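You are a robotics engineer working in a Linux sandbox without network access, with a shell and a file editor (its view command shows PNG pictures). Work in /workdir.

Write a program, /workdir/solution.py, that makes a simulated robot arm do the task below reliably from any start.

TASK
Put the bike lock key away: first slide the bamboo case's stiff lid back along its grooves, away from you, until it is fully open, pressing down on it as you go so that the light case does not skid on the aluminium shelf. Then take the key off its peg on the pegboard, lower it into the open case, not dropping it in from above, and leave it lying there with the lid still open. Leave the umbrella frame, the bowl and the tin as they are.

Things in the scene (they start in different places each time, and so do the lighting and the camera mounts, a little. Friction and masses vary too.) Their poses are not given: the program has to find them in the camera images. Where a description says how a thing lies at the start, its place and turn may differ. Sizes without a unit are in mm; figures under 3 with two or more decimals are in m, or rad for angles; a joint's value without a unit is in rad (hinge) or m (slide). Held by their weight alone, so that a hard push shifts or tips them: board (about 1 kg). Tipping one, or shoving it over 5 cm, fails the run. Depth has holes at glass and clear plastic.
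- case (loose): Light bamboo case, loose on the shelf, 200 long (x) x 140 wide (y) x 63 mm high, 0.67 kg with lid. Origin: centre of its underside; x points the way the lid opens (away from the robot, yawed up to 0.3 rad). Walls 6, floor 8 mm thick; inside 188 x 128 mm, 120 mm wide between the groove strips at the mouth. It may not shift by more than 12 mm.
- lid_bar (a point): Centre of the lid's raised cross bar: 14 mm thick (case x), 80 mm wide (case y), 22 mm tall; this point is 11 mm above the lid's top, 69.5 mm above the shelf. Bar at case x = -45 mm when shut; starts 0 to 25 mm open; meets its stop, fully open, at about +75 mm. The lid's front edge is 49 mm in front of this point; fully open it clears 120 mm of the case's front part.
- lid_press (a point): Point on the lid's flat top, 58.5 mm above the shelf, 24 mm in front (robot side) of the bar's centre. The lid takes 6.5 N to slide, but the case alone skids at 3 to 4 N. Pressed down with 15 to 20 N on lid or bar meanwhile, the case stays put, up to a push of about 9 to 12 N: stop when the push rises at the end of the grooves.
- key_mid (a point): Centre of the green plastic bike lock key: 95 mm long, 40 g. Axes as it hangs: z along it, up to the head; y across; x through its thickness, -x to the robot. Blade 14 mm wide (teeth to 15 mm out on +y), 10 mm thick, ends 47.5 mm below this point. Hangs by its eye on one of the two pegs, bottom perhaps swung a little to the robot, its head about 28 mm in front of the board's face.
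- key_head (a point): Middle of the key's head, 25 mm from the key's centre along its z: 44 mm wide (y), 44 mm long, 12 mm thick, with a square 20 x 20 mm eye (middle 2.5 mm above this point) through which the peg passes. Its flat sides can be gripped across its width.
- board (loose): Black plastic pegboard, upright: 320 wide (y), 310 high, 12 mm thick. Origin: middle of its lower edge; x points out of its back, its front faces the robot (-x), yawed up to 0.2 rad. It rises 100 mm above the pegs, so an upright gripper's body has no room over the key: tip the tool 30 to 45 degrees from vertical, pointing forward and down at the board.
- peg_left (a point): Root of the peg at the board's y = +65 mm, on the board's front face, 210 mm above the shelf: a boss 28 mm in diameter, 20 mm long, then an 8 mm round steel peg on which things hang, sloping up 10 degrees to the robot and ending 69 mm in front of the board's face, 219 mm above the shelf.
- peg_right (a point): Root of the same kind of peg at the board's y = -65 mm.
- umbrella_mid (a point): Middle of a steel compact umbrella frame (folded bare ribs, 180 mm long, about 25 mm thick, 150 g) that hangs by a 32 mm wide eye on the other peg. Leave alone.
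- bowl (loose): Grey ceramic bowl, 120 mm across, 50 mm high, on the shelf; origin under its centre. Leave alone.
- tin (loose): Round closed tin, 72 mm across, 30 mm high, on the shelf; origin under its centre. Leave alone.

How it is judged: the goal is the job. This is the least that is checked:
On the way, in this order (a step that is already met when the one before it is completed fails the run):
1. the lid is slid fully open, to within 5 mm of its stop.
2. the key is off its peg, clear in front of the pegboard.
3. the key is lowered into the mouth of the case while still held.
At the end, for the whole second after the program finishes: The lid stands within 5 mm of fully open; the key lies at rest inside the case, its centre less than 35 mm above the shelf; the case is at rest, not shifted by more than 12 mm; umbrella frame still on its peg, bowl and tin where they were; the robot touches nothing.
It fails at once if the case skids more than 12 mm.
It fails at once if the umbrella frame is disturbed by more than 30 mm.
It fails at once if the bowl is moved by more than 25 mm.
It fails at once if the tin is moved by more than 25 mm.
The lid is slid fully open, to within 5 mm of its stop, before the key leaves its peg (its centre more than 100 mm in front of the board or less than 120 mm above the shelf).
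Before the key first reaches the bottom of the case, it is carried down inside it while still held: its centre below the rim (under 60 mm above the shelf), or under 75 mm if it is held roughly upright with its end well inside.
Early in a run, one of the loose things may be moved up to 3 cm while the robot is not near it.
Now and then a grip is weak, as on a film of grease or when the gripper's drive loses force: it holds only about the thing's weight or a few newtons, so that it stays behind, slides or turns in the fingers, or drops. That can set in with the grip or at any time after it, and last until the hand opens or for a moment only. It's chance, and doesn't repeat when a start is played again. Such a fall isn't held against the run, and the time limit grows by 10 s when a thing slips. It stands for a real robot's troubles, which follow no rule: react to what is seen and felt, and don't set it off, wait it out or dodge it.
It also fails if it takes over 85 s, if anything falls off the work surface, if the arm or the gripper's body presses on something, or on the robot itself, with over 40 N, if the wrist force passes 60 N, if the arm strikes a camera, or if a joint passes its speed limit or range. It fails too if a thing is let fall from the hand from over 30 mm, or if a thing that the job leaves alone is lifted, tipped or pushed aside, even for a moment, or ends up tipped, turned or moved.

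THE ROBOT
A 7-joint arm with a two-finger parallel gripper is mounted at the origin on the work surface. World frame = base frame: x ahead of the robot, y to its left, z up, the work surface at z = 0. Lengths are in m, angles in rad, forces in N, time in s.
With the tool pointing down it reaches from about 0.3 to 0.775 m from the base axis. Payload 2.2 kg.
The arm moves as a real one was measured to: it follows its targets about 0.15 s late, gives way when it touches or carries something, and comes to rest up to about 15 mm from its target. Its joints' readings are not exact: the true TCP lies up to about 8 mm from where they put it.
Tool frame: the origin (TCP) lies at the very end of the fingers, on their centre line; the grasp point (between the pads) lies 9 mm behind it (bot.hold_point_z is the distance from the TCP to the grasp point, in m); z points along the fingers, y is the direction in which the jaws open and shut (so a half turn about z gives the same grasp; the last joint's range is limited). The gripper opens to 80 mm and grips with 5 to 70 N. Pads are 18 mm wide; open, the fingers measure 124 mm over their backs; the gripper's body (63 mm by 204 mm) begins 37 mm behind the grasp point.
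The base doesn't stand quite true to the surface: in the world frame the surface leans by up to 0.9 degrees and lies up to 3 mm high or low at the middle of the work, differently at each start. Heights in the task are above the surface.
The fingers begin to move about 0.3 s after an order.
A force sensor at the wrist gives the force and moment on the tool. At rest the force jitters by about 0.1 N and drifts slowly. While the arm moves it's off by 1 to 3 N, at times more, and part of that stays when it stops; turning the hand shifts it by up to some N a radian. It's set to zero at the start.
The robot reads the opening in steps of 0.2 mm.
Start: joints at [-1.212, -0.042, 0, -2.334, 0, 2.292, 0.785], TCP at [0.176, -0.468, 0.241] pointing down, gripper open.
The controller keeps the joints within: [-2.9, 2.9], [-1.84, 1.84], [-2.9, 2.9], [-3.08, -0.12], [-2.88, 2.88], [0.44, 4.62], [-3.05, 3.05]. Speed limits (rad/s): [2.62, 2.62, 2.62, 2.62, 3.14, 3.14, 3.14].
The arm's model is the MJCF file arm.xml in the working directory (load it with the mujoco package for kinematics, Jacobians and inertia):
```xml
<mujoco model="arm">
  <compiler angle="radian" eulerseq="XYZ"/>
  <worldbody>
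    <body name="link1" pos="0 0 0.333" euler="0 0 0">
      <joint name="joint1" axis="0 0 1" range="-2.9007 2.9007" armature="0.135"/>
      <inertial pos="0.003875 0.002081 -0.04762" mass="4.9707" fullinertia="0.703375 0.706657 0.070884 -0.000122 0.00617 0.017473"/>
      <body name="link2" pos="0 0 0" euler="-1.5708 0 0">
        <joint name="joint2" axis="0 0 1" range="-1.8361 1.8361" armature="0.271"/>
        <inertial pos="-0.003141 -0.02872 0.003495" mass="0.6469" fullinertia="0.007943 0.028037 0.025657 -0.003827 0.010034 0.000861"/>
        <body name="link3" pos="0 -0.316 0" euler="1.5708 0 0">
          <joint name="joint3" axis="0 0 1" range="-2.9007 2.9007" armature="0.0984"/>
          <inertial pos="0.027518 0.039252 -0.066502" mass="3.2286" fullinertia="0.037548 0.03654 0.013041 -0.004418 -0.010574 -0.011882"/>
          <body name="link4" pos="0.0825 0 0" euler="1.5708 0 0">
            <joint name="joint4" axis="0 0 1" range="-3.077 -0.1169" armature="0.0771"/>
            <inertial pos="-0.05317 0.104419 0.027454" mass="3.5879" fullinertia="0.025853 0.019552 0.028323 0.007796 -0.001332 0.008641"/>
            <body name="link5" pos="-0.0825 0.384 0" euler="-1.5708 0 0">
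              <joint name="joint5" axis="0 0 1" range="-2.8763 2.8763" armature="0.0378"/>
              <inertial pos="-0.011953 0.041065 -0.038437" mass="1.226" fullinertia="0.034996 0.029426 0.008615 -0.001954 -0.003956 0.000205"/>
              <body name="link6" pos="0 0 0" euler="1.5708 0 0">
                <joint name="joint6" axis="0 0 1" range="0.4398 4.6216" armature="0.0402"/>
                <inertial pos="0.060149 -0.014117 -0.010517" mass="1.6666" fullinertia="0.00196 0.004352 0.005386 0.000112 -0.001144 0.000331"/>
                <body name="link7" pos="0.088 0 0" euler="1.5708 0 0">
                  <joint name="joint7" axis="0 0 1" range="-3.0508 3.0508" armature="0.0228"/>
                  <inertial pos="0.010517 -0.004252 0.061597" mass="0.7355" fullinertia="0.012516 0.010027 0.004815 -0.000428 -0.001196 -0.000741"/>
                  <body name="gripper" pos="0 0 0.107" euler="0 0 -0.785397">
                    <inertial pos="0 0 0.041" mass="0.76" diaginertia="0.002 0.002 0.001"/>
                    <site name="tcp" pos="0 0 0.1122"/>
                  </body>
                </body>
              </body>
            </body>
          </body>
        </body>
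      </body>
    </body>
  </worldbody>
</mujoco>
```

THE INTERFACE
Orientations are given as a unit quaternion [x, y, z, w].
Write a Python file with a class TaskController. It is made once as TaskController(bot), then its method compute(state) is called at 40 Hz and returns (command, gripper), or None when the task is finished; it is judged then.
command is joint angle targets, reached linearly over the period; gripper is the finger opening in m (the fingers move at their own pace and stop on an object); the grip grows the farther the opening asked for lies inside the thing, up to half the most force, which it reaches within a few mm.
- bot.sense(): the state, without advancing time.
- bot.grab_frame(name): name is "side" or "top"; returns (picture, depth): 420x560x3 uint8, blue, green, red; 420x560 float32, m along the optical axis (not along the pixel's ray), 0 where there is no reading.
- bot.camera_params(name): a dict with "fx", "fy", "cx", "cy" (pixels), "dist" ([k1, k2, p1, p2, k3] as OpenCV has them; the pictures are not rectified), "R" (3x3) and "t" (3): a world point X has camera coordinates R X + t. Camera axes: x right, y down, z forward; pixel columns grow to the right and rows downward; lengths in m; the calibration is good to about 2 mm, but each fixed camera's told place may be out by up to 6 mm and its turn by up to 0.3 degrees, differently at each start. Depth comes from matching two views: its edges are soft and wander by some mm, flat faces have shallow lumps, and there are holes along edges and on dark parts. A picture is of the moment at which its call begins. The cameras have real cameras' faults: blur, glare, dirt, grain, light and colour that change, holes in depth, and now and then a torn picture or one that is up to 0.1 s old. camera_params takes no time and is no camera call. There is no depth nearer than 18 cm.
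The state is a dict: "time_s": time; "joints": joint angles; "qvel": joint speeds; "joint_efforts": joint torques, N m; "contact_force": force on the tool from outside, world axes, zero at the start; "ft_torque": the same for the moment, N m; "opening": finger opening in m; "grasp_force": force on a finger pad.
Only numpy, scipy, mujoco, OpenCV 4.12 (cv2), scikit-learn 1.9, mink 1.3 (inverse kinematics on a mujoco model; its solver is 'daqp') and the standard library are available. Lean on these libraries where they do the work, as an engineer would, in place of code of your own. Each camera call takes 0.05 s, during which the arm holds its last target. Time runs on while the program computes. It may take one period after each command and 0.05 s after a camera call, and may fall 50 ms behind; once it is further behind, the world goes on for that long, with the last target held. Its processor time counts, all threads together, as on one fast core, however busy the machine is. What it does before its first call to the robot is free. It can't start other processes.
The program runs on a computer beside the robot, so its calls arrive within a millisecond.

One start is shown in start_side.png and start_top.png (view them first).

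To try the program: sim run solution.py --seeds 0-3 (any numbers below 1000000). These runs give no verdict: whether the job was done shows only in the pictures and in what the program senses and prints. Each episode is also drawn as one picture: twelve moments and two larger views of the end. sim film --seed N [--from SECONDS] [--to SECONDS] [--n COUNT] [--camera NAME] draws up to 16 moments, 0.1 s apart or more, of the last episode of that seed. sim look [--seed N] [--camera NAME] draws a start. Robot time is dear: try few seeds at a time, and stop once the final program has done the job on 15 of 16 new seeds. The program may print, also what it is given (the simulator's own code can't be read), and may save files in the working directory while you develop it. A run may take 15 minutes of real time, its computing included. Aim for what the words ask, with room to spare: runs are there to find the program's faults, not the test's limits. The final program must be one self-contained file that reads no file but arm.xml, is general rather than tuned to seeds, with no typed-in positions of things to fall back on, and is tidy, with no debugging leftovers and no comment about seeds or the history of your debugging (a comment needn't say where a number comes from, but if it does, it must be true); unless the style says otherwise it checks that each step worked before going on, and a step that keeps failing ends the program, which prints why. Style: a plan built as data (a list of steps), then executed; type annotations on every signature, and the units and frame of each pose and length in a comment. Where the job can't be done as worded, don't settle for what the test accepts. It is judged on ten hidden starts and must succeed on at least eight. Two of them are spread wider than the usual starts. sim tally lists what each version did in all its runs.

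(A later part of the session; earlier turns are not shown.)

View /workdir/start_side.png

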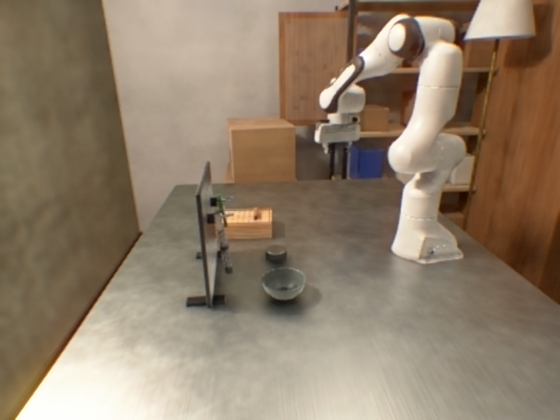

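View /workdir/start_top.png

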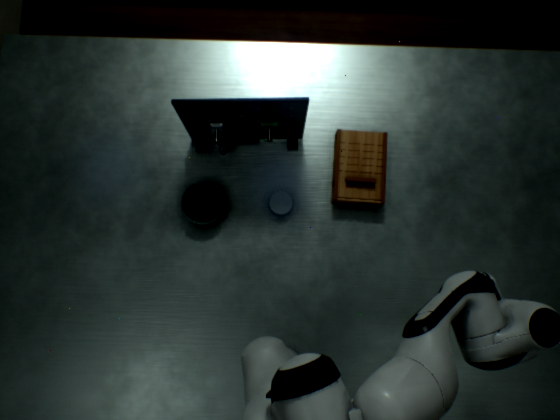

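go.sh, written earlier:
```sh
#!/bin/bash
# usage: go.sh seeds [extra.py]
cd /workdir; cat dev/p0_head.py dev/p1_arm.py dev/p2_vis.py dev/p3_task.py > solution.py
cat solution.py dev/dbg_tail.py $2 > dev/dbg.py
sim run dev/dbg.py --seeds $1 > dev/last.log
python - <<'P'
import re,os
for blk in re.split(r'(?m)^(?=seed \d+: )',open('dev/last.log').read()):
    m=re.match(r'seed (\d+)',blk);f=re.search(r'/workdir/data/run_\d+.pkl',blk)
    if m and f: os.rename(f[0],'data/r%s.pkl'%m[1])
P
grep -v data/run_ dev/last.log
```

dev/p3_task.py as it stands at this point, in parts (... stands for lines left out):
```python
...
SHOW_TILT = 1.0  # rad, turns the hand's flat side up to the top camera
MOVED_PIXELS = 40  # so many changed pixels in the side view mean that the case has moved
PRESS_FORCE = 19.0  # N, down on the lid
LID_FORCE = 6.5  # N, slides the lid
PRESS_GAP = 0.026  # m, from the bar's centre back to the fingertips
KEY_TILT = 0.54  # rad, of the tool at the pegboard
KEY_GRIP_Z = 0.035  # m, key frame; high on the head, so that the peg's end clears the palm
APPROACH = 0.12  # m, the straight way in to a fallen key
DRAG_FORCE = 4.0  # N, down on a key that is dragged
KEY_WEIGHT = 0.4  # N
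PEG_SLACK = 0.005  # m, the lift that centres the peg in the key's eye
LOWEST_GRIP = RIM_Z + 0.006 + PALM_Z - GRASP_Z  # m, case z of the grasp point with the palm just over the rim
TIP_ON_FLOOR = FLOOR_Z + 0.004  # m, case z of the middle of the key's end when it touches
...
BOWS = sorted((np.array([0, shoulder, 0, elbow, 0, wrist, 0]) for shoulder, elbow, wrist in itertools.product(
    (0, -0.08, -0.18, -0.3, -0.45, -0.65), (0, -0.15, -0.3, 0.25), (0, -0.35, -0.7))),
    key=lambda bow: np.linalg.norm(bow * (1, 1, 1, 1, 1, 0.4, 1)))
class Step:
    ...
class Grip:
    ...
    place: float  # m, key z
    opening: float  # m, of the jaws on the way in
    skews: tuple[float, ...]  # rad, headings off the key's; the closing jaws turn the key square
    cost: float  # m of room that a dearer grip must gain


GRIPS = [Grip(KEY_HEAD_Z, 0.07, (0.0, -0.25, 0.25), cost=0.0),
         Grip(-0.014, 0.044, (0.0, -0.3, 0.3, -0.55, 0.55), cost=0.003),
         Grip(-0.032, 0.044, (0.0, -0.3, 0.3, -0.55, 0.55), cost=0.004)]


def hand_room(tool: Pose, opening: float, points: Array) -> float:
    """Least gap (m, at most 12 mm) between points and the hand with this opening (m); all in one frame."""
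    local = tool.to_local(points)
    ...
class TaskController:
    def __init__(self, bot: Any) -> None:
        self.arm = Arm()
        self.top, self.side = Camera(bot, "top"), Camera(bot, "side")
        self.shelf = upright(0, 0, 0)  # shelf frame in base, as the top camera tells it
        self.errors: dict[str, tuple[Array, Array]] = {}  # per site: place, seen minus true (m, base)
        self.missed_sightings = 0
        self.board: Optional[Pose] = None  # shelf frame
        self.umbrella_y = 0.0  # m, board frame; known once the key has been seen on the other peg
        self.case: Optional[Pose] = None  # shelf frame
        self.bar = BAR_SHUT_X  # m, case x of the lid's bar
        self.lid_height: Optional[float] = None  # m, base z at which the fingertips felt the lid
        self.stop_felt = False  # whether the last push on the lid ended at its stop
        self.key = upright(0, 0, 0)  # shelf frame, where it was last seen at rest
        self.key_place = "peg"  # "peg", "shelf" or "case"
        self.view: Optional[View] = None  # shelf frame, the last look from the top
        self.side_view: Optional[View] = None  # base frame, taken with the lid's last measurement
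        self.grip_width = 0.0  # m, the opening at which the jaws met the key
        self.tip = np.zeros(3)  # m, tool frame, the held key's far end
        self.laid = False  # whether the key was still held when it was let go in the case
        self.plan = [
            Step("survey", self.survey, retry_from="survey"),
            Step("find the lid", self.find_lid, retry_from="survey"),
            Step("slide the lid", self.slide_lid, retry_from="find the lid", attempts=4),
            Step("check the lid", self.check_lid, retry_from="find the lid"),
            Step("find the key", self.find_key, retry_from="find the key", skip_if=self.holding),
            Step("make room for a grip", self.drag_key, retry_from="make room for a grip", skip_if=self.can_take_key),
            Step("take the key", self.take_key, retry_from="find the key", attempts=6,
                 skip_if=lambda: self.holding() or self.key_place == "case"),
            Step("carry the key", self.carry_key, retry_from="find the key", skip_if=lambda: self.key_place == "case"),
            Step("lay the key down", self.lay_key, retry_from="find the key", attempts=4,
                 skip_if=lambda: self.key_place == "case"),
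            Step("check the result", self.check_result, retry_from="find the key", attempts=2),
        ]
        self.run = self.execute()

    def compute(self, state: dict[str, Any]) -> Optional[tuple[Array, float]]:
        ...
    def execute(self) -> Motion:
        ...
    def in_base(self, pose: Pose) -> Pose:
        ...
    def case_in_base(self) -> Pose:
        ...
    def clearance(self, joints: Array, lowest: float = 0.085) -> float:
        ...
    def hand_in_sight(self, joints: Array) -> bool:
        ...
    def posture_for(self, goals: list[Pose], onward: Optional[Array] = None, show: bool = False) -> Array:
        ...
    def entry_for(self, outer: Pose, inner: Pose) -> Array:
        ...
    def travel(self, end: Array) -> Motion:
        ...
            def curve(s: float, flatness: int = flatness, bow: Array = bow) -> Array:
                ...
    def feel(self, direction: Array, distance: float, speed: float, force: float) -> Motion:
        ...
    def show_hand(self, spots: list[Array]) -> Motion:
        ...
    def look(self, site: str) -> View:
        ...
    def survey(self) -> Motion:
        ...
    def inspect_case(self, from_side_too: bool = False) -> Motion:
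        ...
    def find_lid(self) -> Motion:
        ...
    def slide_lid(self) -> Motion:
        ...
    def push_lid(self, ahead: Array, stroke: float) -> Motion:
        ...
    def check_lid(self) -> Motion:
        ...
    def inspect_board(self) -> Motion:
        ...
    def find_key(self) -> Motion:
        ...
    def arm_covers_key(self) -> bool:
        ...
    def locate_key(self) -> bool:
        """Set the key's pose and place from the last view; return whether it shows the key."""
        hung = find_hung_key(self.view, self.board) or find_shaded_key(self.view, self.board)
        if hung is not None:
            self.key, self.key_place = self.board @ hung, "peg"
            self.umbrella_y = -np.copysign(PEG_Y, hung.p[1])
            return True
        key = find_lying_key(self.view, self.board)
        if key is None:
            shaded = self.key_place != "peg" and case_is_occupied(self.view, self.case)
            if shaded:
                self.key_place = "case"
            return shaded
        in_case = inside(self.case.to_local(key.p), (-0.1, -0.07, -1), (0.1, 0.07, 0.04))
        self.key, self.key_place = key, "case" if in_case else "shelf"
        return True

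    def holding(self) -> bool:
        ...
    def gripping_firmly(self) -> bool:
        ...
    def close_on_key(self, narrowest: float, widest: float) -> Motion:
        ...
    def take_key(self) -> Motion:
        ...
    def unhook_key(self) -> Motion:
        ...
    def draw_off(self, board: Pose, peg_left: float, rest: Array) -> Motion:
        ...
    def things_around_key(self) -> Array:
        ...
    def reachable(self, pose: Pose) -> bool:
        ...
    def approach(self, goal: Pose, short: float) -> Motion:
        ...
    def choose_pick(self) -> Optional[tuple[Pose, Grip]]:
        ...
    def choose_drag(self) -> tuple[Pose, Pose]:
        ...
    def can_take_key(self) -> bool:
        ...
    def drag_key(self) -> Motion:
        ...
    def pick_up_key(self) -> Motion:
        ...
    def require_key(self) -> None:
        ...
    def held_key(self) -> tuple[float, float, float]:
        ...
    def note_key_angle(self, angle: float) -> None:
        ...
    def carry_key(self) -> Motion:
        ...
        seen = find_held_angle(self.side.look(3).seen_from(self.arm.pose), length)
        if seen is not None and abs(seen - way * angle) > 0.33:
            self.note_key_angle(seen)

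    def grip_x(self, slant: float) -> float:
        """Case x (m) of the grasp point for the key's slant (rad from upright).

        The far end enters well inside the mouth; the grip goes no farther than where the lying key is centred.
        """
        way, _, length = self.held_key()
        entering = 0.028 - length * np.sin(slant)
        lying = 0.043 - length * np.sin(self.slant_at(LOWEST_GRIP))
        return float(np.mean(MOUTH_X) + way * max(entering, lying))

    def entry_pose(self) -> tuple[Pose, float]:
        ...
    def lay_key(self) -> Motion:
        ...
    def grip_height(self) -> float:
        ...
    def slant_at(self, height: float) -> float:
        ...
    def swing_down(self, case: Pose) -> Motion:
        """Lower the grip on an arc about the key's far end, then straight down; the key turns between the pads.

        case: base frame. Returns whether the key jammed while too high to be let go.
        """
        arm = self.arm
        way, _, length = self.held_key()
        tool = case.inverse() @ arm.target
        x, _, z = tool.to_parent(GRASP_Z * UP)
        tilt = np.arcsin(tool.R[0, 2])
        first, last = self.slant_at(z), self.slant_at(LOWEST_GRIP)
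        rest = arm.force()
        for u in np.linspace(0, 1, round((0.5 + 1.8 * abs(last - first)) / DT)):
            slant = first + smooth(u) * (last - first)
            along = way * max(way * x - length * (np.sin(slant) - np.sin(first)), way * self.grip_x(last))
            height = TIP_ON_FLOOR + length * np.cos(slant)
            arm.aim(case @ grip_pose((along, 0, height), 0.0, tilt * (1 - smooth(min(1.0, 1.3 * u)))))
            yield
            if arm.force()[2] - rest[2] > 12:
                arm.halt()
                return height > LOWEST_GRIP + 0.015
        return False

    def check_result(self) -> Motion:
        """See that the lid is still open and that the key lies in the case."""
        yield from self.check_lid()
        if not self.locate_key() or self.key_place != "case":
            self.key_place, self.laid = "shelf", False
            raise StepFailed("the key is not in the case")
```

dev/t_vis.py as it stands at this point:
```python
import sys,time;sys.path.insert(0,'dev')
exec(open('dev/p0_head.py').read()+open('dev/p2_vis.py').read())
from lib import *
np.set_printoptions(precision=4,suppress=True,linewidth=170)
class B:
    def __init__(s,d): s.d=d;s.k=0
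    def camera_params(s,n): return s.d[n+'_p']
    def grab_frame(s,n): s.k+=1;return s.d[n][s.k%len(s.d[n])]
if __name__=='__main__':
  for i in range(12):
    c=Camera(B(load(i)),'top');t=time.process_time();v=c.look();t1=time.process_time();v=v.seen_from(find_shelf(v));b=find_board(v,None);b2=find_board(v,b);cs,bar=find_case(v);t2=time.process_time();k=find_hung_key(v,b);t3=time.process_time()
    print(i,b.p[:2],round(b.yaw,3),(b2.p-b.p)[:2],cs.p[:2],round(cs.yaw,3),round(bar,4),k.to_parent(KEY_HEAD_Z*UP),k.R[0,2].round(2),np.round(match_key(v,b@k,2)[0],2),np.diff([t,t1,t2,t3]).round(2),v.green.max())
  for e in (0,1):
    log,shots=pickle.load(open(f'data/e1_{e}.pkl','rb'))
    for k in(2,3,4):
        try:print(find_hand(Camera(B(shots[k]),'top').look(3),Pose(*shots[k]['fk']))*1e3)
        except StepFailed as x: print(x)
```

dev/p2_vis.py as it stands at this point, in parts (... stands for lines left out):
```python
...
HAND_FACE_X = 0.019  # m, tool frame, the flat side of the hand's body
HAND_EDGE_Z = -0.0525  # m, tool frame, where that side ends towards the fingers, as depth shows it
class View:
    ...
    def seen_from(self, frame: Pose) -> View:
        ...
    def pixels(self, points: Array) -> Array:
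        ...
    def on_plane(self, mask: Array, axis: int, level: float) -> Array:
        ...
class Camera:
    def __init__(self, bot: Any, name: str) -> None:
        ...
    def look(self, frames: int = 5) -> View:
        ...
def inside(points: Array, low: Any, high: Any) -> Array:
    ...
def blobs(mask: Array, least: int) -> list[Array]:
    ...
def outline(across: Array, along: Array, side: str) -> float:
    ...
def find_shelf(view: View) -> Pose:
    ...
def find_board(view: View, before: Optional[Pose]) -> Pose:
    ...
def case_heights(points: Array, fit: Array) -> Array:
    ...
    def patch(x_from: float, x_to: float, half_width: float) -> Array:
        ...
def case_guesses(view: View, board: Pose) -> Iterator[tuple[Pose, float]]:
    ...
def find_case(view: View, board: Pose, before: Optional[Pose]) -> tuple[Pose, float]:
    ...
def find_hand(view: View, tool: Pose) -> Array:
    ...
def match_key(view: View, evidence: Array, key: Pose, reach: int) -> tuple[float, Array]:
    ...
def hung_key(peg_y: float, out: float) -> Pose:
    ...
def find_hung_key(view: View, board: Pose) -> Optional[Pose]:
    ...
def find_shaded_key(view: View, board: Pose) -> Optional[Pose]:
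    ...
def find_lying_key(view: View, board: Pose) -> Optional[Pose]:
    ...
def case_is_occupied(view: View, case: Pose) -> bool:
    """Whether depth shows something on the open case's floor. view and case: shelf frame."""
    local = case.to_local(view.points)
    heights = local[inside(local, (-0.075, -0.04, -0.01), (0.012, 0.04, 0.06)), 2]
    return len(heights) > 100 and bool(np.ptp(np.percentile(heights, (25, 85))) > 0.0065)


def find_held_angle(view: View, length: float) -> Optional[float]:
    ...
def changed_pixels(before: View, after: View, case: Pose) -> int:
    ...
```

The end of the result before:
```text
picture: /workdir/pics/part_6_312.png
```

```bash
cd /workdir && python - <<'E'
import cv2,numpy as np
a=cv2.imread('pics/part_6_312.png')
T=[cv2.resize(a[r*225:(r+1)*225,c*300:(c+1)*300][70:135,105:185],None,fx=5,fy=5,interpolation=cv2.INTER_CUBIC) for r in range(4) for c in range(4)]
cv2.imwrite('dev/a.png',np.uint8((np.vstack([np.hstack(T[i:i+4]) for i in range(0,16,4)])/255)**.7*255))
E
```

View /workdir/dev/a.png

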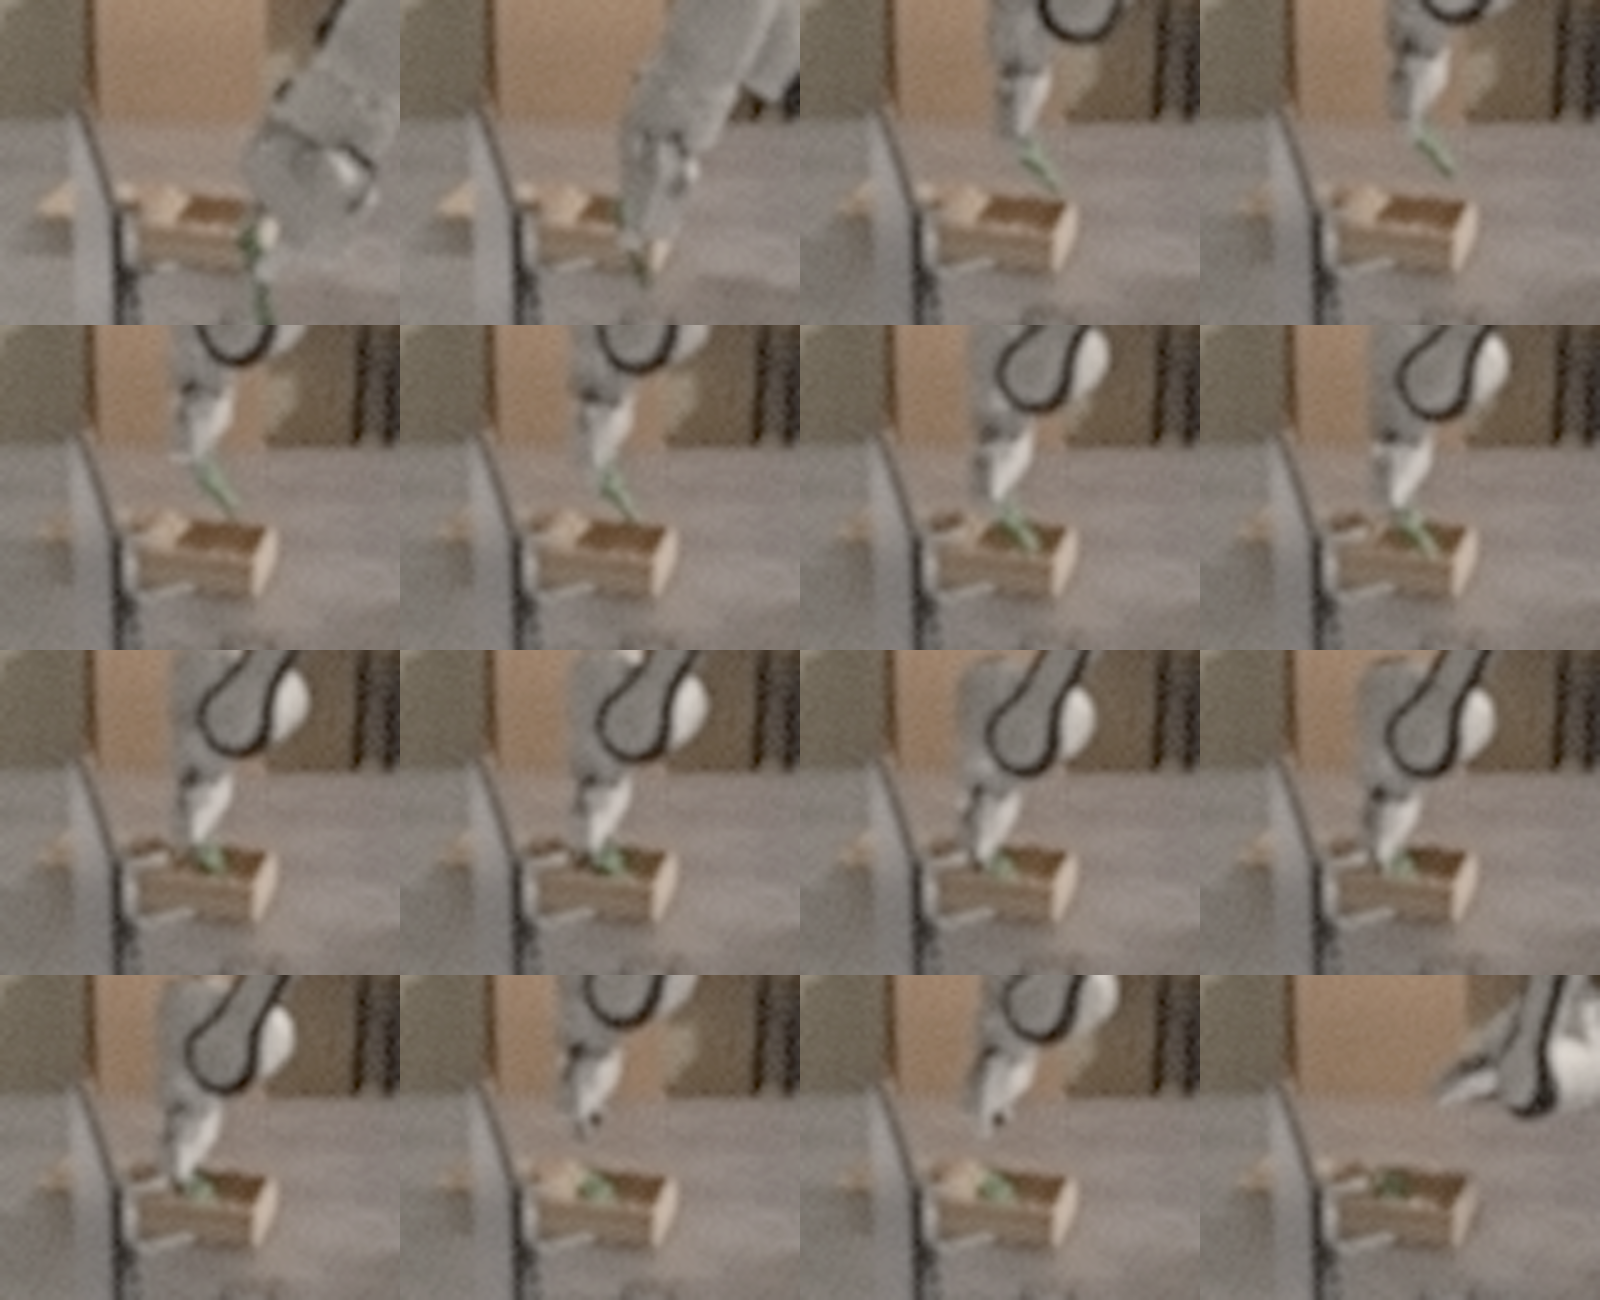

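```bash
cd /workdir && cp solution.py dev/sol_v_7042.py && dev/go.sh 312; cat dev/pm.py dev/inj_turn.py
```

```text
seed 312: ran (38.8 s, 0.92 s of it while the program computed)
  peaks (forces smoothed over 0.04 s; joint_speed as a share of its limit): {'wrist_N': 22.12, 'joint_speed': 0.55}
  printed:
    0.1 survey: case [ 0.4506 -0.2206] -0.282 bar -0.0302 board [0.5511 0.2536] 0.19 err [0. 0. 0.]
    2.6 find the lid: case [ 0.4506 -0.2211] -0.280 bar -0.0297 board [0.5508 0.2554] 0.19 err [-18.7765  -2.4109  -9.7888]
    changed 0
    13.2 slide the lid: lid felt-seen 0.3
    15.2 check the lid: case [ 0.4506 -0.2212] -0.276 bar 0.0778 board [0.5512 0.254 ] 0.19 err [-18.4793  -2.1682  -8.7902]
    18.1 find the key: peg head [-0.0301  0.0678  0.203 ] board [0.5506 0.2546] err [-12.8149  -7.5186 -10.4383]
    25.2 take the key: grip 0.0437 35.0
    27.1 carry the key: 
    34.9 lay the key down: 
    36.9 check the result: case [ 0.45   -0.2212] -0.278 bar 0.0779 board [0.5507 0.2543] 0.19 err [-18.8981  -2.5959  -8.6412] key [-0.0067 -0.0129  0.0125]
    Done: the key lies in the open case.
    MOVED mm: bowl/tin [3.1 1.8] board [-0.1 -1.1] 0.003 case [-0.6 -0.1] 0.002 umbrella dz 4.0
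seed 312 drawn, picture: /workdir/pics/film_79_312.png
1 run
import sys;sys.path.insert(0,'dev')
from lib import *;from plot import plot
from scipy.ndimage import uniform_filter1d as uf
ims=[]
for sd in sys.argv[2:]:
    log,shots,fr=pickle.load(open(f'data/r{sd}.pkl','rb'));row=[]
    for st in sys.argv[1].split(','):
        L=[l for l in log if l[5].startswith(st)]
        if not L: row.append(np.zeros((190,600,3),np.uint8));continue
        p,R=fr['board' if st=='take' else 'case'];t=[l[0]['time_s'] for l in L];F=uf(np.array([l[0]['contact_force'] for l in L])@R,4,axis=0)
        F=F-np.median(F[50:80],0)
        if st=='slide': F[:,2]/=3
        plot('dev/a.png',t,[(f'{sd} {st}',np.c_[F,[l[0]['grasp_force']/10 for l in L]])],W=600,H=190);row.append(cv2.imread('dev/a.png'))
    ims.append(np.hstack(row))
cv2.imwrite('dev/a.png',np.vstack(ims))
def _inject(s,st,r):
    t=st['time_s']
    if s.cur=='carry the key' and t<s.ev[s.cur]+1.3:
        print(round(st['grasp_force'],1),end=' ') if int(t*40)%4==0 else 0
        return r[0],.04398
    return r
```

```bash
cd /workdir && cat > dev/t_lay.py <<'E'
import sys,glob;sys.path.insert(0,'dev')
from t_vis import *
for sd in sys.argv[1:]:
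    log,shots,fr=pickle.load(open(f'data/r{sd}.pkl','rb'));C=Pose(*fr['case'])
    L=[l for l in log if l[5].startswith('lay')];F=np.array([l[0]['contact_force'] for l in L])@C.R;F-=np.median(F[60:90],0)
    print(sd)
    for i in range(90,len(L)-30,5): print(round(L[i][0]['time_s'],2),(C.to_local(L[i][3])*1e3).round(1),F[i-2:i+2].mean(0).round(1),round(L[i][0]['opening']*1e3,1),round(L[i][0]['grasp_force']))
E
python dev/t_lay.py 312 207
cat > dev/t_end.py <<'E'
import sys,glob;sys.path.insert(0,'dev')
from t_vis import *
for f in sorted(glob.glob('data/r*.pkl')):
  log,shots,fr=pickle.load(open(f,'rb'));sh=None
  for (t,n),d in shots.items():
    if n!='top' or d['step'] not in('survey','check the result'): continue
    v=Camera(B(d),'top').look();sh=sh or find_shelf(v)
    if d['step']=='survey': continue
    e=find_hand(v,Pose(*d['fk']));v=v.seen_from(sh);b=find_board(v,Pose(*fr['board']));c,bar=find_case(v,b,None);k=find_lying_key(v,b)
    print(f,(e*1e3).round(1),k and (c.to_local(k.p)*1e3).round(1),k and (k.R[:,2]@c.R).round(2))
E
python dev/t_end.py
```

```text
312
29.52 [-11.1  -0.3  92.9] [-0.2  0.1  0.1] 43.7 35
29.64 [-11.1  -0.2  92.9] [-0.3  0.2  0.2] 43.7 35
29.77 [-11.2  -0.2  92.7] [-0.6 -0.1  0.9] 43.7 35
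29.89 [-10.9  -0.2  89.5] [-0.1  0.2  0.1] 43.7 35
30.02 [-11.1  -0.1  86. ] [-0.7 -0.1 -0.3] 43.7 35
30.14 [-11.2   0.   83.2] [-0.2  0.4  0.2] 43.7 35
30.27 [-11.4   0.1  80.8] [-0.2  0.2  0.6] 43.7 35
30.39 [-11.5   0.2  78.4] [-0.2 -0.1  0.2] 43.7 35
30.52 [-11.6   0.3  75.6] [-0.6  0.2  0.2] 43.7 35
30.64 [-11.8   0.4  72.7] [-0.3  0.1  0.3] 43.7 35
30.77 [-11.8   0.5  69.9] [-0.4  0.1  0.4] 43.7 35
30.89 [-11.4   0.5  67.3] [-0.3  0.2  0.2] 43.7 35
31.02 [-11.2   0.5  64.4] [-0.2 -0.2  0.9] 43.7 35
31.14 [-10.6   0.5  63.4] [-0.7  0.7  4.7] 43.7 35
31.27 [-10.4  -0.1  63.6] [-1.1 -0.6  3.6] 43.7 35
31.39 [-10.2  -0.2  63.6] [-1.7  0.   3.1] 43.7 35
31.52 [-8.8 -0.4 62.9] [-2.   1.1  4.1] 43.7 35
31.64 [-5.7 -0.6 60.5] [-1.4  1.5  4.9] 43.7 35
31.77 [-1.3 -0.4 56.4] [-0.6  1.8  5.4] 43.7 35
31.89 [ 3.6 -0.4 51.2] [1.2 2.  5.2] 43.7 35
32.02 [ 6.4 -0.5 45.8] [2.7 0.7 7.1] 43.7 35
32.14 [ 5.7 -0.2 39.8] [1.6 1.  5.4] 43.7 35
32.27 [ 4.   0.2 32.9] [2.1 0.5 4.5] 43.7 35
32.39 [ 2.8  0.5 27.5] [1.5 0.4 3.9] 43.7 35
32.52 [ 2.9  0.3 25. ] [1.6 0.1 4.3] 43.7 35
32.64 [ 2.9  0.3 24.6] [1.7 0.3 4.4] 43.7 35
32.77 [ 2.9  0.3 24.6] [1.5 0.4 4.3] 43.7 35
32.89 [ 2.9  0.3 24.5] [1.7 0.4 4.3] 43.7 35
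33.02 [ 2.8  0.2 24.4] [1.6 0.4 4.6] 43.7 35
33.14 [ 2.8  0.2 24.4] [1.3 0.4 3.7] 43.7 35
33.27 [ 1.3 -0.1 21.9] [-0.7 -0.2  0.6] 52.1 0
33.39 [ 0.1 -0.1 19.7] [-0.3 -0.1  0.5] 55.3 0
33.52 [ 0.5 -0.2 19.9] [-0.3 -0.1  0.9] 55.6 0
33.64 [ 1.  -0.3 20.2] [-0.4  0.   0.9] 55.8 0
33.77 [ 1.9 -0.4 20.6] [-0.1  0.2  1. ] 55.8 0
33.89 [ 2.3 -0.5 21.3] [-0.4  0.1  0.5] 55.8 0
34.02 [ 4.1 -0.8 24.9] [-0.5  0.4 -0.6] 55.8 0
34.14 [ 5.2 -1.3 33.4] [-0.3  0.8 -0.6] 55.8 0
207
29.07 [-11.4  -0.7  93. ] [-0.1 -0.1  0.3] 43.7 35
29.2 [-11.5  -0.7  93. ] [0.  0.2 0. ] 43.7 35
29.32 [-11.5  -0.7  92.7] [-0.1  0.   0.7] 43.7 35
29.45 [-11.3  -0.7  89.6] [-0.1  0.1  0.3] 43.7 35
29.57 [-11.4  -0.6  86.3] [ 0.   0.2 -0.1] 43.7 35
29.7 [-11.6  -0.6  83.4] [-0.2 -0.1  0.4] 43.7 35
29.82 [-11.7  -0.5  80.9] [-0.2 -0.1  0.1] 43.7 35
29.95 [-11.8  -0.5  78.4] [ 0.1 -0.2  0.1] 43.7 35
30.07 [-11.9  -0.4  75.7] [-0.3 -0.5  0.1] 43.7 35
30.2 [-12.1  -0.3  72.9] [-0.4 -0.2  0.2] 43.7 35
30.32 [-12.2  -0.3  70.1] [ 0.1 -0.2  0.1] 43.7 35
30.45 [-11.8  -0.3  67.4] [ 0.1 -0.3  0.1] 43.7 35
30.57 [-11.4  -0.4  64.7] [ 0.5 -0.1  2. ] 43.7 35
30.7 [-10.7  -0.6  64.1] [-0.2  0.9  4.9] 43.7 35
30.82 [-10.6  -0.5  64.1] [-0.7  0.9  4.4] 43.7 35
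30.95 [-10.3  -0.6  64.2] [-1.7  0.5  3.7] 43.7 35
31.07 [-8.7 -1.  63.5] [-1.2  1.   4.4] 43.7 35
31.2 [-5.4 -0.9 60.8] [-1.2  0.6  4.7] 43.7 35
31.32 [-0.7 -0.8 56.5] [-0.4  0.3  5. ] 43.7 35
31.45 [ 4.3 -0.8 50.8] [2.1 0.6 5.4] 43.7 35
31.57 [ 5.9 -1.1 45.4] [ 2.6 -0.6  6. ] 43.7 35
31.7 [ 4.8 -0.7 39. ] [ 2.2 -0.1  5.1] 43.7 35
31.82 [ 3.1 -0.2 32.4] [ 2.1 -0.3  4.7] 43.7 35
31.95 [ 2.7 -0.  27.6] [ 1.8 -0.5  4.7] 43.7 35
32.08 [ 3.  -0.1 25.4] [ 1.6 -0.6  3.9] 43.7 35
32.2 [ 2.7  0.  24.7] [ 1.7 -0.7  4. ] 43.7 35
32.33 [ 2.7  0.  24.7] [ 1.7 -0.3  4.3] 43.7 35
32.45 [ 2.6  0.  24.5] [ 1.8 -0.4  4.2] 43.7 35
32.58 [ 2.4  0.1 24.1] [ 1.7 -0.4  4.2] 43.7 35
32.7 [ 2.2  0.1 23.9] [ 1.2 -0.1  3.6] 43.7 35
32.83 [ 0.9  0.1 21.8] [ 0.  -0.2  0.4] 52.1 0
32.95 [ 0.1  0.1 20.1] [-0.  -0.5  0.4] 55.3 0
33.08 [ 0.2  0.1 20.2] [ 0.  -0.2  0.6] 55.6 0
33.2 [ 0.8 -0.1 20.5] [-0.2 -0.3  0.5] 55.8 0
33.33 [ 1.5 -0.3 20.9] [ 0.  -0.3  0.5] 55.8 0
33.45 [ 1.8 -0.4 21.2] [0.2 0.2 0.1] 55.8 0
33.58 [ 3.7 -0.9 24.7] [ 0.2  0.2 -0.3] 55.8 0
33.7 [ 4.8 -1.3 33.2] [ 0.2  0.5 -0.6] 55.8 0
data/r1.pkl [-10.9  12.9  -0.2] [-33.2   2.7  10.8] [ 1.   -0.05  0.  ]
data/r10.pkl [-8.4  0.3 -9.7] [-28.8   1.7  11.4] [ 1.   -0.07 -0.01]
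data/r100.pkl [-9.7 -6.5 -1.8] [-32.5  -2.2  12.8] [ 1.   -0.02 -0.06]
data/r101.pkl [-6.8  1.9  0.3] [-27.7   1.1  13.5] [ 1.    0.05 -0.01]
data/r1017.pkl [-12.1   3.3  -9.9] [-27.4   3.8  12. ] [ 1.   -0.01  0.07]
data/r102.pkl [0.8 8.8 0.1] [-41.5  -0.1  12.7] [ 1.   -0.05 -0.03]
data/r103.pkl [-4.5 12.3 -5.8] [-34.6   2.   11.4] [ 1.   -0.02  0.01]
data/r13.pkl [-1.8  4.4  0.1] [-45.8   1.2  12.7] [ 0.99 -0.04 -0.1 ]
data/r14.pkl [-8.9  5.6 -1.6] [-29.8   8.1  15. ] [ 0.98 -0.22 -0.01]
data/r15.pkl [-8.1  3.  -5. ] [-39.3   4.3  14.4] [-1.   -0.03 -0.  ]
data/r16.pkl [-10.7  -4.1  -3.7] [-38.9  -1.9  27.6] [0.98 0.02 0.19]
data/r17.pkl [-12.1   3.3  -9.9] [-27.4   3.8  12. ] [ 1.   -0.01  0.07]
data/r2.pkl [-0.7  2.8  2.4] [-29.4  -1.1  13.2] [ 1.   -0.03 -0.03]
data/r205.pkl [-6.9  3.7  0.6] [-26.5   4.7  12. ] [1.   0.   0.05]
data/r207.pkl [-10.7   1.6   0. ] [-37.2  -1.9  11.6] [1.   0.06 0.04]
data/r3.pkl [-4.1 -2.2  0.8] [-39.2  -4.1  12.6] [ 1.   -0.05 -0.03]
data/r312.pkl [-18.9  -2.6  -8.6] [ -6.7 -12.9  12.5] [-0.93  0.36  0.03]
data/r4.pkl [-17.    1.2  -4.4] [-28.6   1.1  14.1] [1.   0.07 0.02]
data/r5.pkl [-10.7   3.   -0.2] [-29.5   1.7  12.9] [ 1.   -0.04 -0.02]
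data/r6.pkl [-7.   0.6  1.9] [-27.   -3.   10.6] [ 1.   -0.01  0.03]
data/r7.pkl [-8.8  3.   1.5] [-32.1   1.6  12.3] [ 1.   -0.03 -0.03]
data/r8.pkl [-6.9 -0.1  0.4] [-26.3  -5.3  12.9] [ 0.99  0.13 -0.01]
data/r9.pkl [-1.9  2.1 -0.8] [-27.8   3.7  15.2] [ 1.   -0.06  0.02]
```

```bash
cd /workdir && sim film --seed 312 --from 30.9 --to 35.4 --n 16 --camera side && python - <<'E'
import cv2,numpy as np,glob,os
a=cv2.imread(max(glob.glob('pics/part_*_312.png'),key=os.path.getmtime))
T=[cv2.resize(a[r*225:(r+1)*225,c*300:(c+1)*300][85:130,115:175],None,fx=5,fy=5,interpolation=cv2.INTER_CUBIC) for r in range(4) for c in range(4)]
b=cv2.imread('pics/film_79_312.png');b=cv2.resize(b[675:][120:300,320:440],None,fx=5,fy=5,interpolation=cv2.INTER_CUBIC)
cv2.imwrite('dev/a.png',np.uint8((np.hstack([np.vstack([np.hstack(T[i:i+4]) for i in range(0,16,4)]),b])/255)**.7*255))
E
```

View /workdir/dev/a.png

```text
picture: /workdir/pics/part_7_312.png
```

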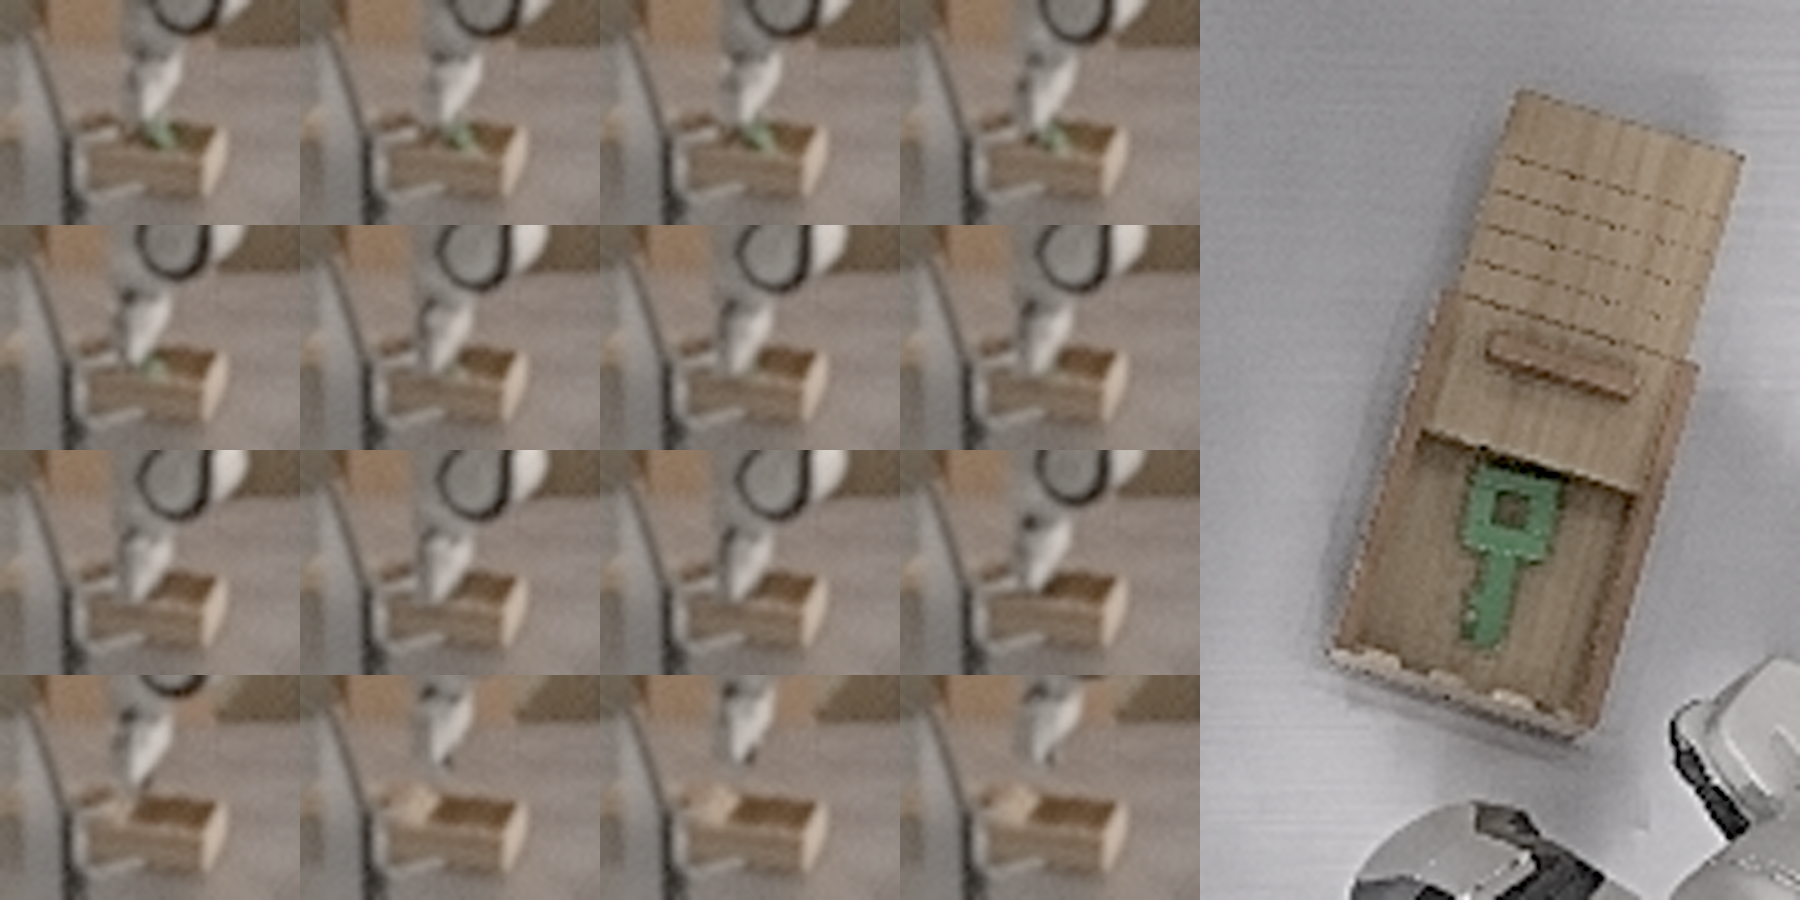

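```bash
cd /workdir && python - <<'E'
import sys;sys.path.insert(0,'dev')
from t_vis import *
log,shots,fr=pickle.load(open('data/r312.pkl','rb'));S=[d for (t,n),d in shots.items() if n=='top']
sh=find_shelf(Camera(B(S[0]),'top').look());v=Camera(B(S[-1]),'top').look().seen_from(sh)
b=find_board(v,Pose(*fr['board']));c,bar=find_case(v,b,None);u,w=v.pixels(c.to_parent([-.03,0,.01]))[0].astype(int)
low = inside(v.points, (0.2, -0.6, -0.01), (0.85, 0.6, 0.11));g=cv2.GaussianBlur(v.green,(0,0),1.)*low;pk=cv2.GaussianBlur(g,(0,0),2.).max();print(pk)
bl=blobs(g>max(.5*pk,.35),50);print([x.sum() for x in bl],np.percentile(v.points[bl[0]][:,2],[20,60,80]))
ims=[np.uint8(np.clip(x,0,255))[w-45:w+45,u-45:u+45] for x in(v.green*100,low*255.,bl[0]*255.,np.nan_to_num(v.points[...,2])*4000)]
cv2.imwrite('dev/a.png',cv2.resize(np.hstack(ims),None,fx=4,fy=4,interpolation=0))
E
```

View /workdir/dev/a.png

```text
0.85073566
[np.int64(53)] [0.0152 0.018  0.0191]
```

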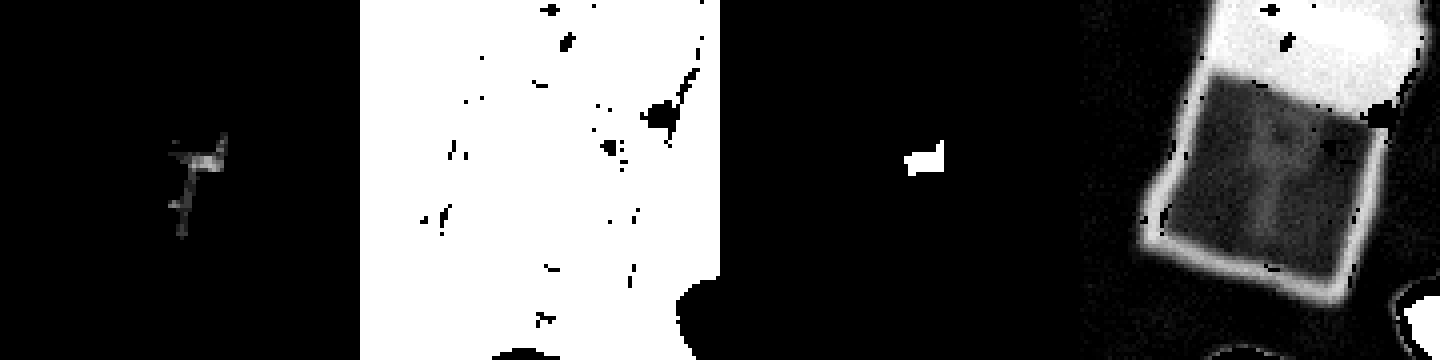

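```bash
cd /workdir && python - <<'E'
p=open('dev/p3_task.py').read()
def r(a,b):
    global p
    assert p.count(a)==1,a
    p=p.replace(a,b)
r('''        The far end enters well inside the mouth; the grip goes no farther than where the lying key is centred.
''','''        The far end enters well inside the mouth, and the grip stops where the near end still clears its edge.
''')
r("entering = 0.028 -","entering = 0.035 -")
r("lying = 0.043 -","lying = 0.05 -")
r("0.5 + 1.8 * abs(last - first)","0.5 + 2.6 * abs(last - first)")
r('''        in_case = inside(self.case.to_local(key.p), (-0.1, -0.07, -1), (0.1, 0.07, 0.04))
''','''        ends = self.case.to_local(key.to_parent([-KEY_HALF * UP, KEY_HALF * UP]))
        in_case = inside(ends.mean(axis=0), (-0.1, -0.07, -1), (0.1, 0.07, 0.033)) and ends[:, 2].max() < 0.045
''')
r('''         Grip(-0.014, 0.044''','''         Grip(KEY_HEAD_Z, 0.058, (0.0,), cost=0.003),
         Grip(-0.014, 0.044''')
r('''"peg", "shelf" or "case"''','''"peg", "case" (lying in it) or "shelf" (anywhere else)''')
r('''raise StepFailed("the key is not in the case")''','''raise StepFailed("the key does not lie in the case")''')
r('''retry_from="find the key", attempts=2)''','''retry_from="find the key")''')
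open('dev/p3_task.py','w').write(p)
p=open('dev/p2_vis.py').read()
r('''shows something on the open case's floor''','''shows something lying flat on the open case's floor''')
r("bool(np.ptp(np.percentile(heights, (25, 85))) > 0.0065)","bool(0.0065 < np.ptp(np.percentile(heights, (25, 85))) < 0.018)")
open('dev/p2_vis.py','w').write(p)
E
cat > dev/inj_prop.py <<'E'
_gx=_Base.grip_x
def _gx2(s,slant): return _gx(s,slant)+(0.017 if 'check the result' not in s.ev else 0)
_Base.grip_x=_gx2
def _inject(s,st,r):
    if s.cur=='lay the key down' and 'check the result' not in s.ev and st['time_s']>s.ev[s.cur]+3:
        if s.grip_height()<.066: s.ev['x']=1
        if 'x' in s.ev: return r[0],.058
    return r
E
dev/go.sh 312 dev/inj_prop.py
```

```text
seed 312: ran (63.81 s, 1.83 s of it while the program computed)
  peaks (forces smoothed over 0.04 s; joint_speed as a share of its limit): {'wrist_N': 22.21, 'joint_speed': 0.55}
  printed:
    0.0 survey: case [ 0.4506 -0.2208] -0.280 bar -0.0299 board [0.551  0.2529] 0.19 err [0. 0. 0.]
    2.5 find the lid: case [ 0.4509 -0.2202] -0.281 bar -0.0295 board [0.5505 0.255 ] 0.19 err [-19.3953  -3.3834  -9.961 ]
    changed 0
    13.1 slide the lid: lid felt-seen -0.0
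    15.1 check the lid: case [ 0.4505 -0.2209] -0.278 bar 0.0779 board [0.5507 0.255 ] 0.19 err [-19.0123  -3.4368  -8.963 ]
    18.1 find the key: peg head [-0.03    0.0687  0.203 ] board [0.5512 0.2543] err [-10.308   -7.9571 -11.6963]
    25.2 take the key: grip 0.0437 35.0
    27.1 carry the key: 
    35.6 lay the key down: 
    37.5 s: 'check the result' failed: the key does not lie in the case
    41.9 find the key: shelf head [-0.1782 -0.4508  0.0489] board [0.5506 0.2555] err [-12.9766  -9.1524  -8.9475]
    50.6 take the key: grip 0.0445 33.6
    51.6 carry the key: 
    59.9 lay the key down: 
    61.8 check the result: case [ 0.4549 -0.2229] -0.275 bar 0.0736 board [0.5504 0.2555] 0.19 err [-20.1602  -3.2799  -8.9139] key [-0.0432  0.0048  0.0141]
    Done: the key lies in the open case.
    MOVED mm: bowl/tin [2.  0.9] board [-0.1  0.5] -0.004 case [ 4.  -2.7] 0.006 umbrella dz 5.2
seed 312 drawn, picture: /workdir/pics/film_80_312.png
1 run
```

```bash
cd /workdir && python - <<'E'
import sys;sys.path.insert(0,'dev')
from t_vis import *
log,shots,fr=pickle.load(open('data/r312.pkl','rb'));sh=None
for (t,n),d in shots.items():
    if n!='top':continue
    v=Camera(B(d),'top').look();sh=sh or find_shelf(v);v=v.seen_from(sh);b=find_board(v,Pose(*fr['board']));c,bar=find_case(v,b,None);print(round(t,1),d['step'],c.p,round(c.yaw,3),round(bar,4))
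C=Pose(*fr['case'])
for t0,t1 in((30.5,35.5),(43.5,50),(54,59)):
  L=[l for l in log if t0<l[0]['time_s']<t1];F=np.array([l[0]['contact_force'] for l in L])@C.R;F-=np.median(F[:20],0);print()
  for i in range(4,len(L),7): print(round(L[i][0]['time_s'],2),(C.to_local(L[i][3])*1e3).round(1),F[i-2:i+2].mean(0).round(1),round(L[i][0]['opening']*1e3,1))
E
```

```text
0.0 survey [ 0.4506 -0.2206  0.    ] -0.281 -0.03
2.5 find the lid [ 0.4509 -0.2202  0.    ] -0.281 -0.0295
15.1 check the lid [ 0.4505 -0.2209  0.    ] -0.278 0.0779
18.1 find the key [ 0.4502 -0.2212  0.    ] -0.279 0.0777
37.5 check the result [ 0.4545 -0.2224  0.    ] -0.277 0.0718
38.9 find the key [ 0.4498 -0.2212  0.    ] -0.275 0.0773
41.9 find the key [ 0.45   -0.2211  0.    ] -0.277 0.0766
61.8 check the result [ 0.4549 -0.2229  0.    ] -0.275 0.0735

30.62 [-8.   0.9 76.7] [0.1 0.1 0. ] 43.7
30.8 [-8.2  1.1 72.7] [0.  0.1 0. ] 43.7
30.98 [-8.1  1.1 68.8] [-0.   0.  -0.1] 43.7
31.15 [-7.   1.1 65.8] [-0.2  0.4  3.9] 43.7
31.32 [-6.8  0.7 65.8] [-0.9 -0.7  3.7] 43.7
31.5 [-6.7  0.6 65.9] [-1.4 -0.1  3.2] 43.7
31.68 [-5.2  0.4 65.5] [-1.6  0.7  3.8] 43.7
31.85 [-1.7  0.1 62.8] [-0.9  1.2  4.3] 43.7
32.02 [ 3.2  0.2 58.4] [-0.1  0.8  5. ] 43.7
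32.2 [ 6.7  0.2 53.9] [-4.8  1.4 10.8] 43.7
32.38 [ 5.2  0.7 44.4] [-0.1  0.6 -0.1] 56.0
32.55 [ 5.3  1.1 32.9] [-0.4  0.1  1. ] 58.0
32.73 [ 5.1  0.9 30. ] [-2.2  0.6  2.4] 58.0
32.9 [ 5.   0.9 29.1] [-2.1  0.4  2.3] 58.0
33.08 [ 4.9  0.7 26. ] [-4.8  0.7  6.3] 58.0
33.25 [ 4.8  0.7 26. ] [-5.   0.8  6.5] 58.0
33.42 [ 4.8  0.7 26. ] [-5.1  0.6  7.7] 58.0
33.6 [ 4.9  0.7 25.9] [-5.8  0.7  8.9] 58.0
33.77 [ 4.9  0.7 25.9] [-6.2  1.   9.1] 58.0
33.95 [ 4.9  0.7 25.9] [-6.3  0.9  9.3] 58.0
34.12 [ 4.9  0.7 25.9] [-6.6  1.   9.4] 58.0
34.3 [ 4.9  0.7 25.9] [-6.6  1.   9.6] 58.0
34.48 [ 4.9  0.7 25.9] [-6.7  1.   9.5] 58.0
34.65 [ 5.1  0.6 26.3] [-4.   0.7  2.7] 58.0
34.83 [ 5.7  0.3 32.7] [-1.9  0.4 -1.6] 58.0
35.0 [ 6.9 -0.6 57. ] [-0.5 -0.2 -1.6] 58.0
35.17 [ 8.8 -1.8 87.1] [-0.1  0.4  1.2] 58.0
35.35 [  7.2  -2.1 106.8] [-0.3  0.3  0.6] 58.0

43.62 [-82.1 265.5 134.6] [ 0.5 -0.3  0.3] 69.9
43.8 [-61.2 195.4 129.5] [-0.1 -0.1 -0.9] 69.9
43.98 [-48.  127.4 133.4] [0.6 0.5 0.4] 69.9
44.15 [-30.4  70.6 143.9] [-0.7  0.3  2.3] 69.9
44.33 [-11.4  29.2 154.9] [-0.1  0.7  3. ] 69.9
44.5 [  0.1   7.9 162.2] [-0.3  0.1  3.2] 69.9
44.67 [  2.1   4.2 163.6] [-0.8  1.3  2.1] 69.9
44.85 [  2.1   4.2 163.6] [-1.1  1.4  2. ] 69.9
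45.02 [  2.8   4.1 160.5] [-0.7  1.4  2.2] 69.9
45.2 [  3.4   4.1 150.6] [-0.9  1.8  2.5] 69.9
45.38 [  3.1   3.8 136.4] [-0.6  1.6  1.8] 69.9
45.55 [  3.    4.  119.9] [-1.3  0.5  2.9] 69.9
45.73 [  3.1   4.  102.2] [-0.9  0.3  2. ] 69.9
45.9 [ 2.6  3.8 85.6] [-0.   1.3  1. ] 69.9
46.08 [ 2.1  3.9 73.3] [-0.9  1.1  1.8] 69.9
46.25 [ 2.2  3.9 66.6] [-0.9  0.7  2.1] 69.9
46.42 [ 2.3  3.9 64.3] [-1.   1.3  1.9] 69.9
46.6 [ 2.2  3.9 64.3] [-0.8  1.2  2.1] 69.9
46.77 [ 2.4  3.8 63.7] [-1.   1.3  2.5] 69.9
46.95 [ 2.4  3.8 59.6] [-0.8  1.5  2. ] 69.9
47.12 [ 2.6  3.7 56.3] [-1.2  1.2  2.3] 69.9
47.3 [ 2.3  3.7 53.8] [-1.4  1.1  2.8] 69.9
47.48 [ 2.1  3.7 50.8] [-1.   1.2  3.1] 69.9
47.65 [ 2.   3.8 47.3] [-1.6  0.8  3.1] 69.9
47.83 [ 1.8  3.8 44.3] [-2.2  1.2  2.9] 69.9
48.0 [ 1.7  3.8 41.5] [-2.9  1.2  3.5] 69.9
48.17 [ 1.5  3.7 38.6] [-2.8  0.7  3.4] 69.9
48.35 [ 1.4  3.7 38.3] [-2.4  0.8  3.3] 69.9
48.52 [ 1.8  3.7 38.3] [-1.1  1.3  2.3] 61.5
48.7 [ 2.6  3.6 38.4] [-1.3  0.9  2.3] 44.7
48.88 [ 2.6  3.5 38.5] [-1.6  1.1  2.9] 44.5
49.05 [ 2.6  3.5 38.5] [-1.5  1.2  2.8] 44.5
49.23 [ 2.8  3.5 40.4] [-1.5  0.8  0.4] 44.5
49.4 [ 3.5  3.1 52.5] [-1.6  1.6 -0.3] 44.5
49.58 [ 5.7  2.2 75.3] [-1.1  1.8  0.6] 44.5
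49.75 [  5.6   1.7 100.2] [0.1 1.5 1.7] 44.5
49.92 [  4.9   1.2 125.2] [-0.6  0.5  1.4] 44.5

54.12 [-21.5   0.5  82.9] [ 0.1 -0.1  0.1] 44.5
54.3 [-21.5   0.5  82.9] [ 0.1  0.  -0. ] 44.5
54.48 [-21.3   0.6  80.9] [-0.4  0.2  0.5] 44.5
54.65 [-21.5   0.7  76.2] [-0.3  0.3 -0.3] 44.5
54.83 [-21.3   0.8  72.4] [ 0.2 -0.2  0.1] 44.5
55.0 [-21.1   0.9  68.9] [-0.   0.2 -0.1] 44.5
55.17 [-21.4   1.   65. ] [-0.3  0.3 -0.2] 44.5
55.35 [-20.9   1.   61.1] [ 0.2 -0.4  0.5] 44.5
55.52 [-21.1   0.8  57.1] [-0.4  0.   0.1] 44.5
55.7 [-21.1   0.9  53.3] [ 0.2 -0.  -0.4] 44.5
55.88 [-20.7   0.8  49.6] [-0.2 -0.6  0.2] 44.5
56.05 [-21.2   0.9  45.5] [-0.1 -0.2 -0. ] 44.5
56.23 [-20.7   0.9  41.9] [-0.2  0.3 -0.3] 44.5
56.4 [-20.7   0.9  38. ] [0.2 0.3 0.5] 44.5
56.58 [-19.7   0.7  35.8] [0.6 0.1 1.9] 44.5
56.75 [-19.9  -0.1  34.1] [-0.3  0.2  1.2] 44.3
56.92 [-19.9  -0.1  34.1] [-0.   0.3  1.5] 44.3
57.1 [-20.3  -0.   33.2] [ 1.  -0.1  2.4] 44.3
57.27 [-21.    0.2  28.9] [ 0.7 -0.5  2.1] 43.9
57.45 [-20.6   0.3  24.6] [ 0.9 -0.3  1.9] 43.7
57.62 [-20.7   0.3  23.7] [ 0.6 -0.1  2.6] 43.7
57.8 [-20.7   0.3  23.7] [ 0.7 -0.1  2.6] 43.7
57.98 [-20.7   0.3  23.7] [ 0.7 -0.   2.6] 43.7
58.15 [-21.    0.4  23.2] [-0.3  0.1  0.5] 47.6
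58.33 [-21.9   0.6  21.6] [-0.2  0.3  0.2] 56.2
58.5 [-21.9   0.5  21.6] [-0.1  0.4  0.5] 56.4
58.67 [-21.9   0.5  21.6] [0.  0.4 0.4] 56.6
58.85 [-21.8   0.5  21.7] [-0.3  0.2  0.4] 56.6
```

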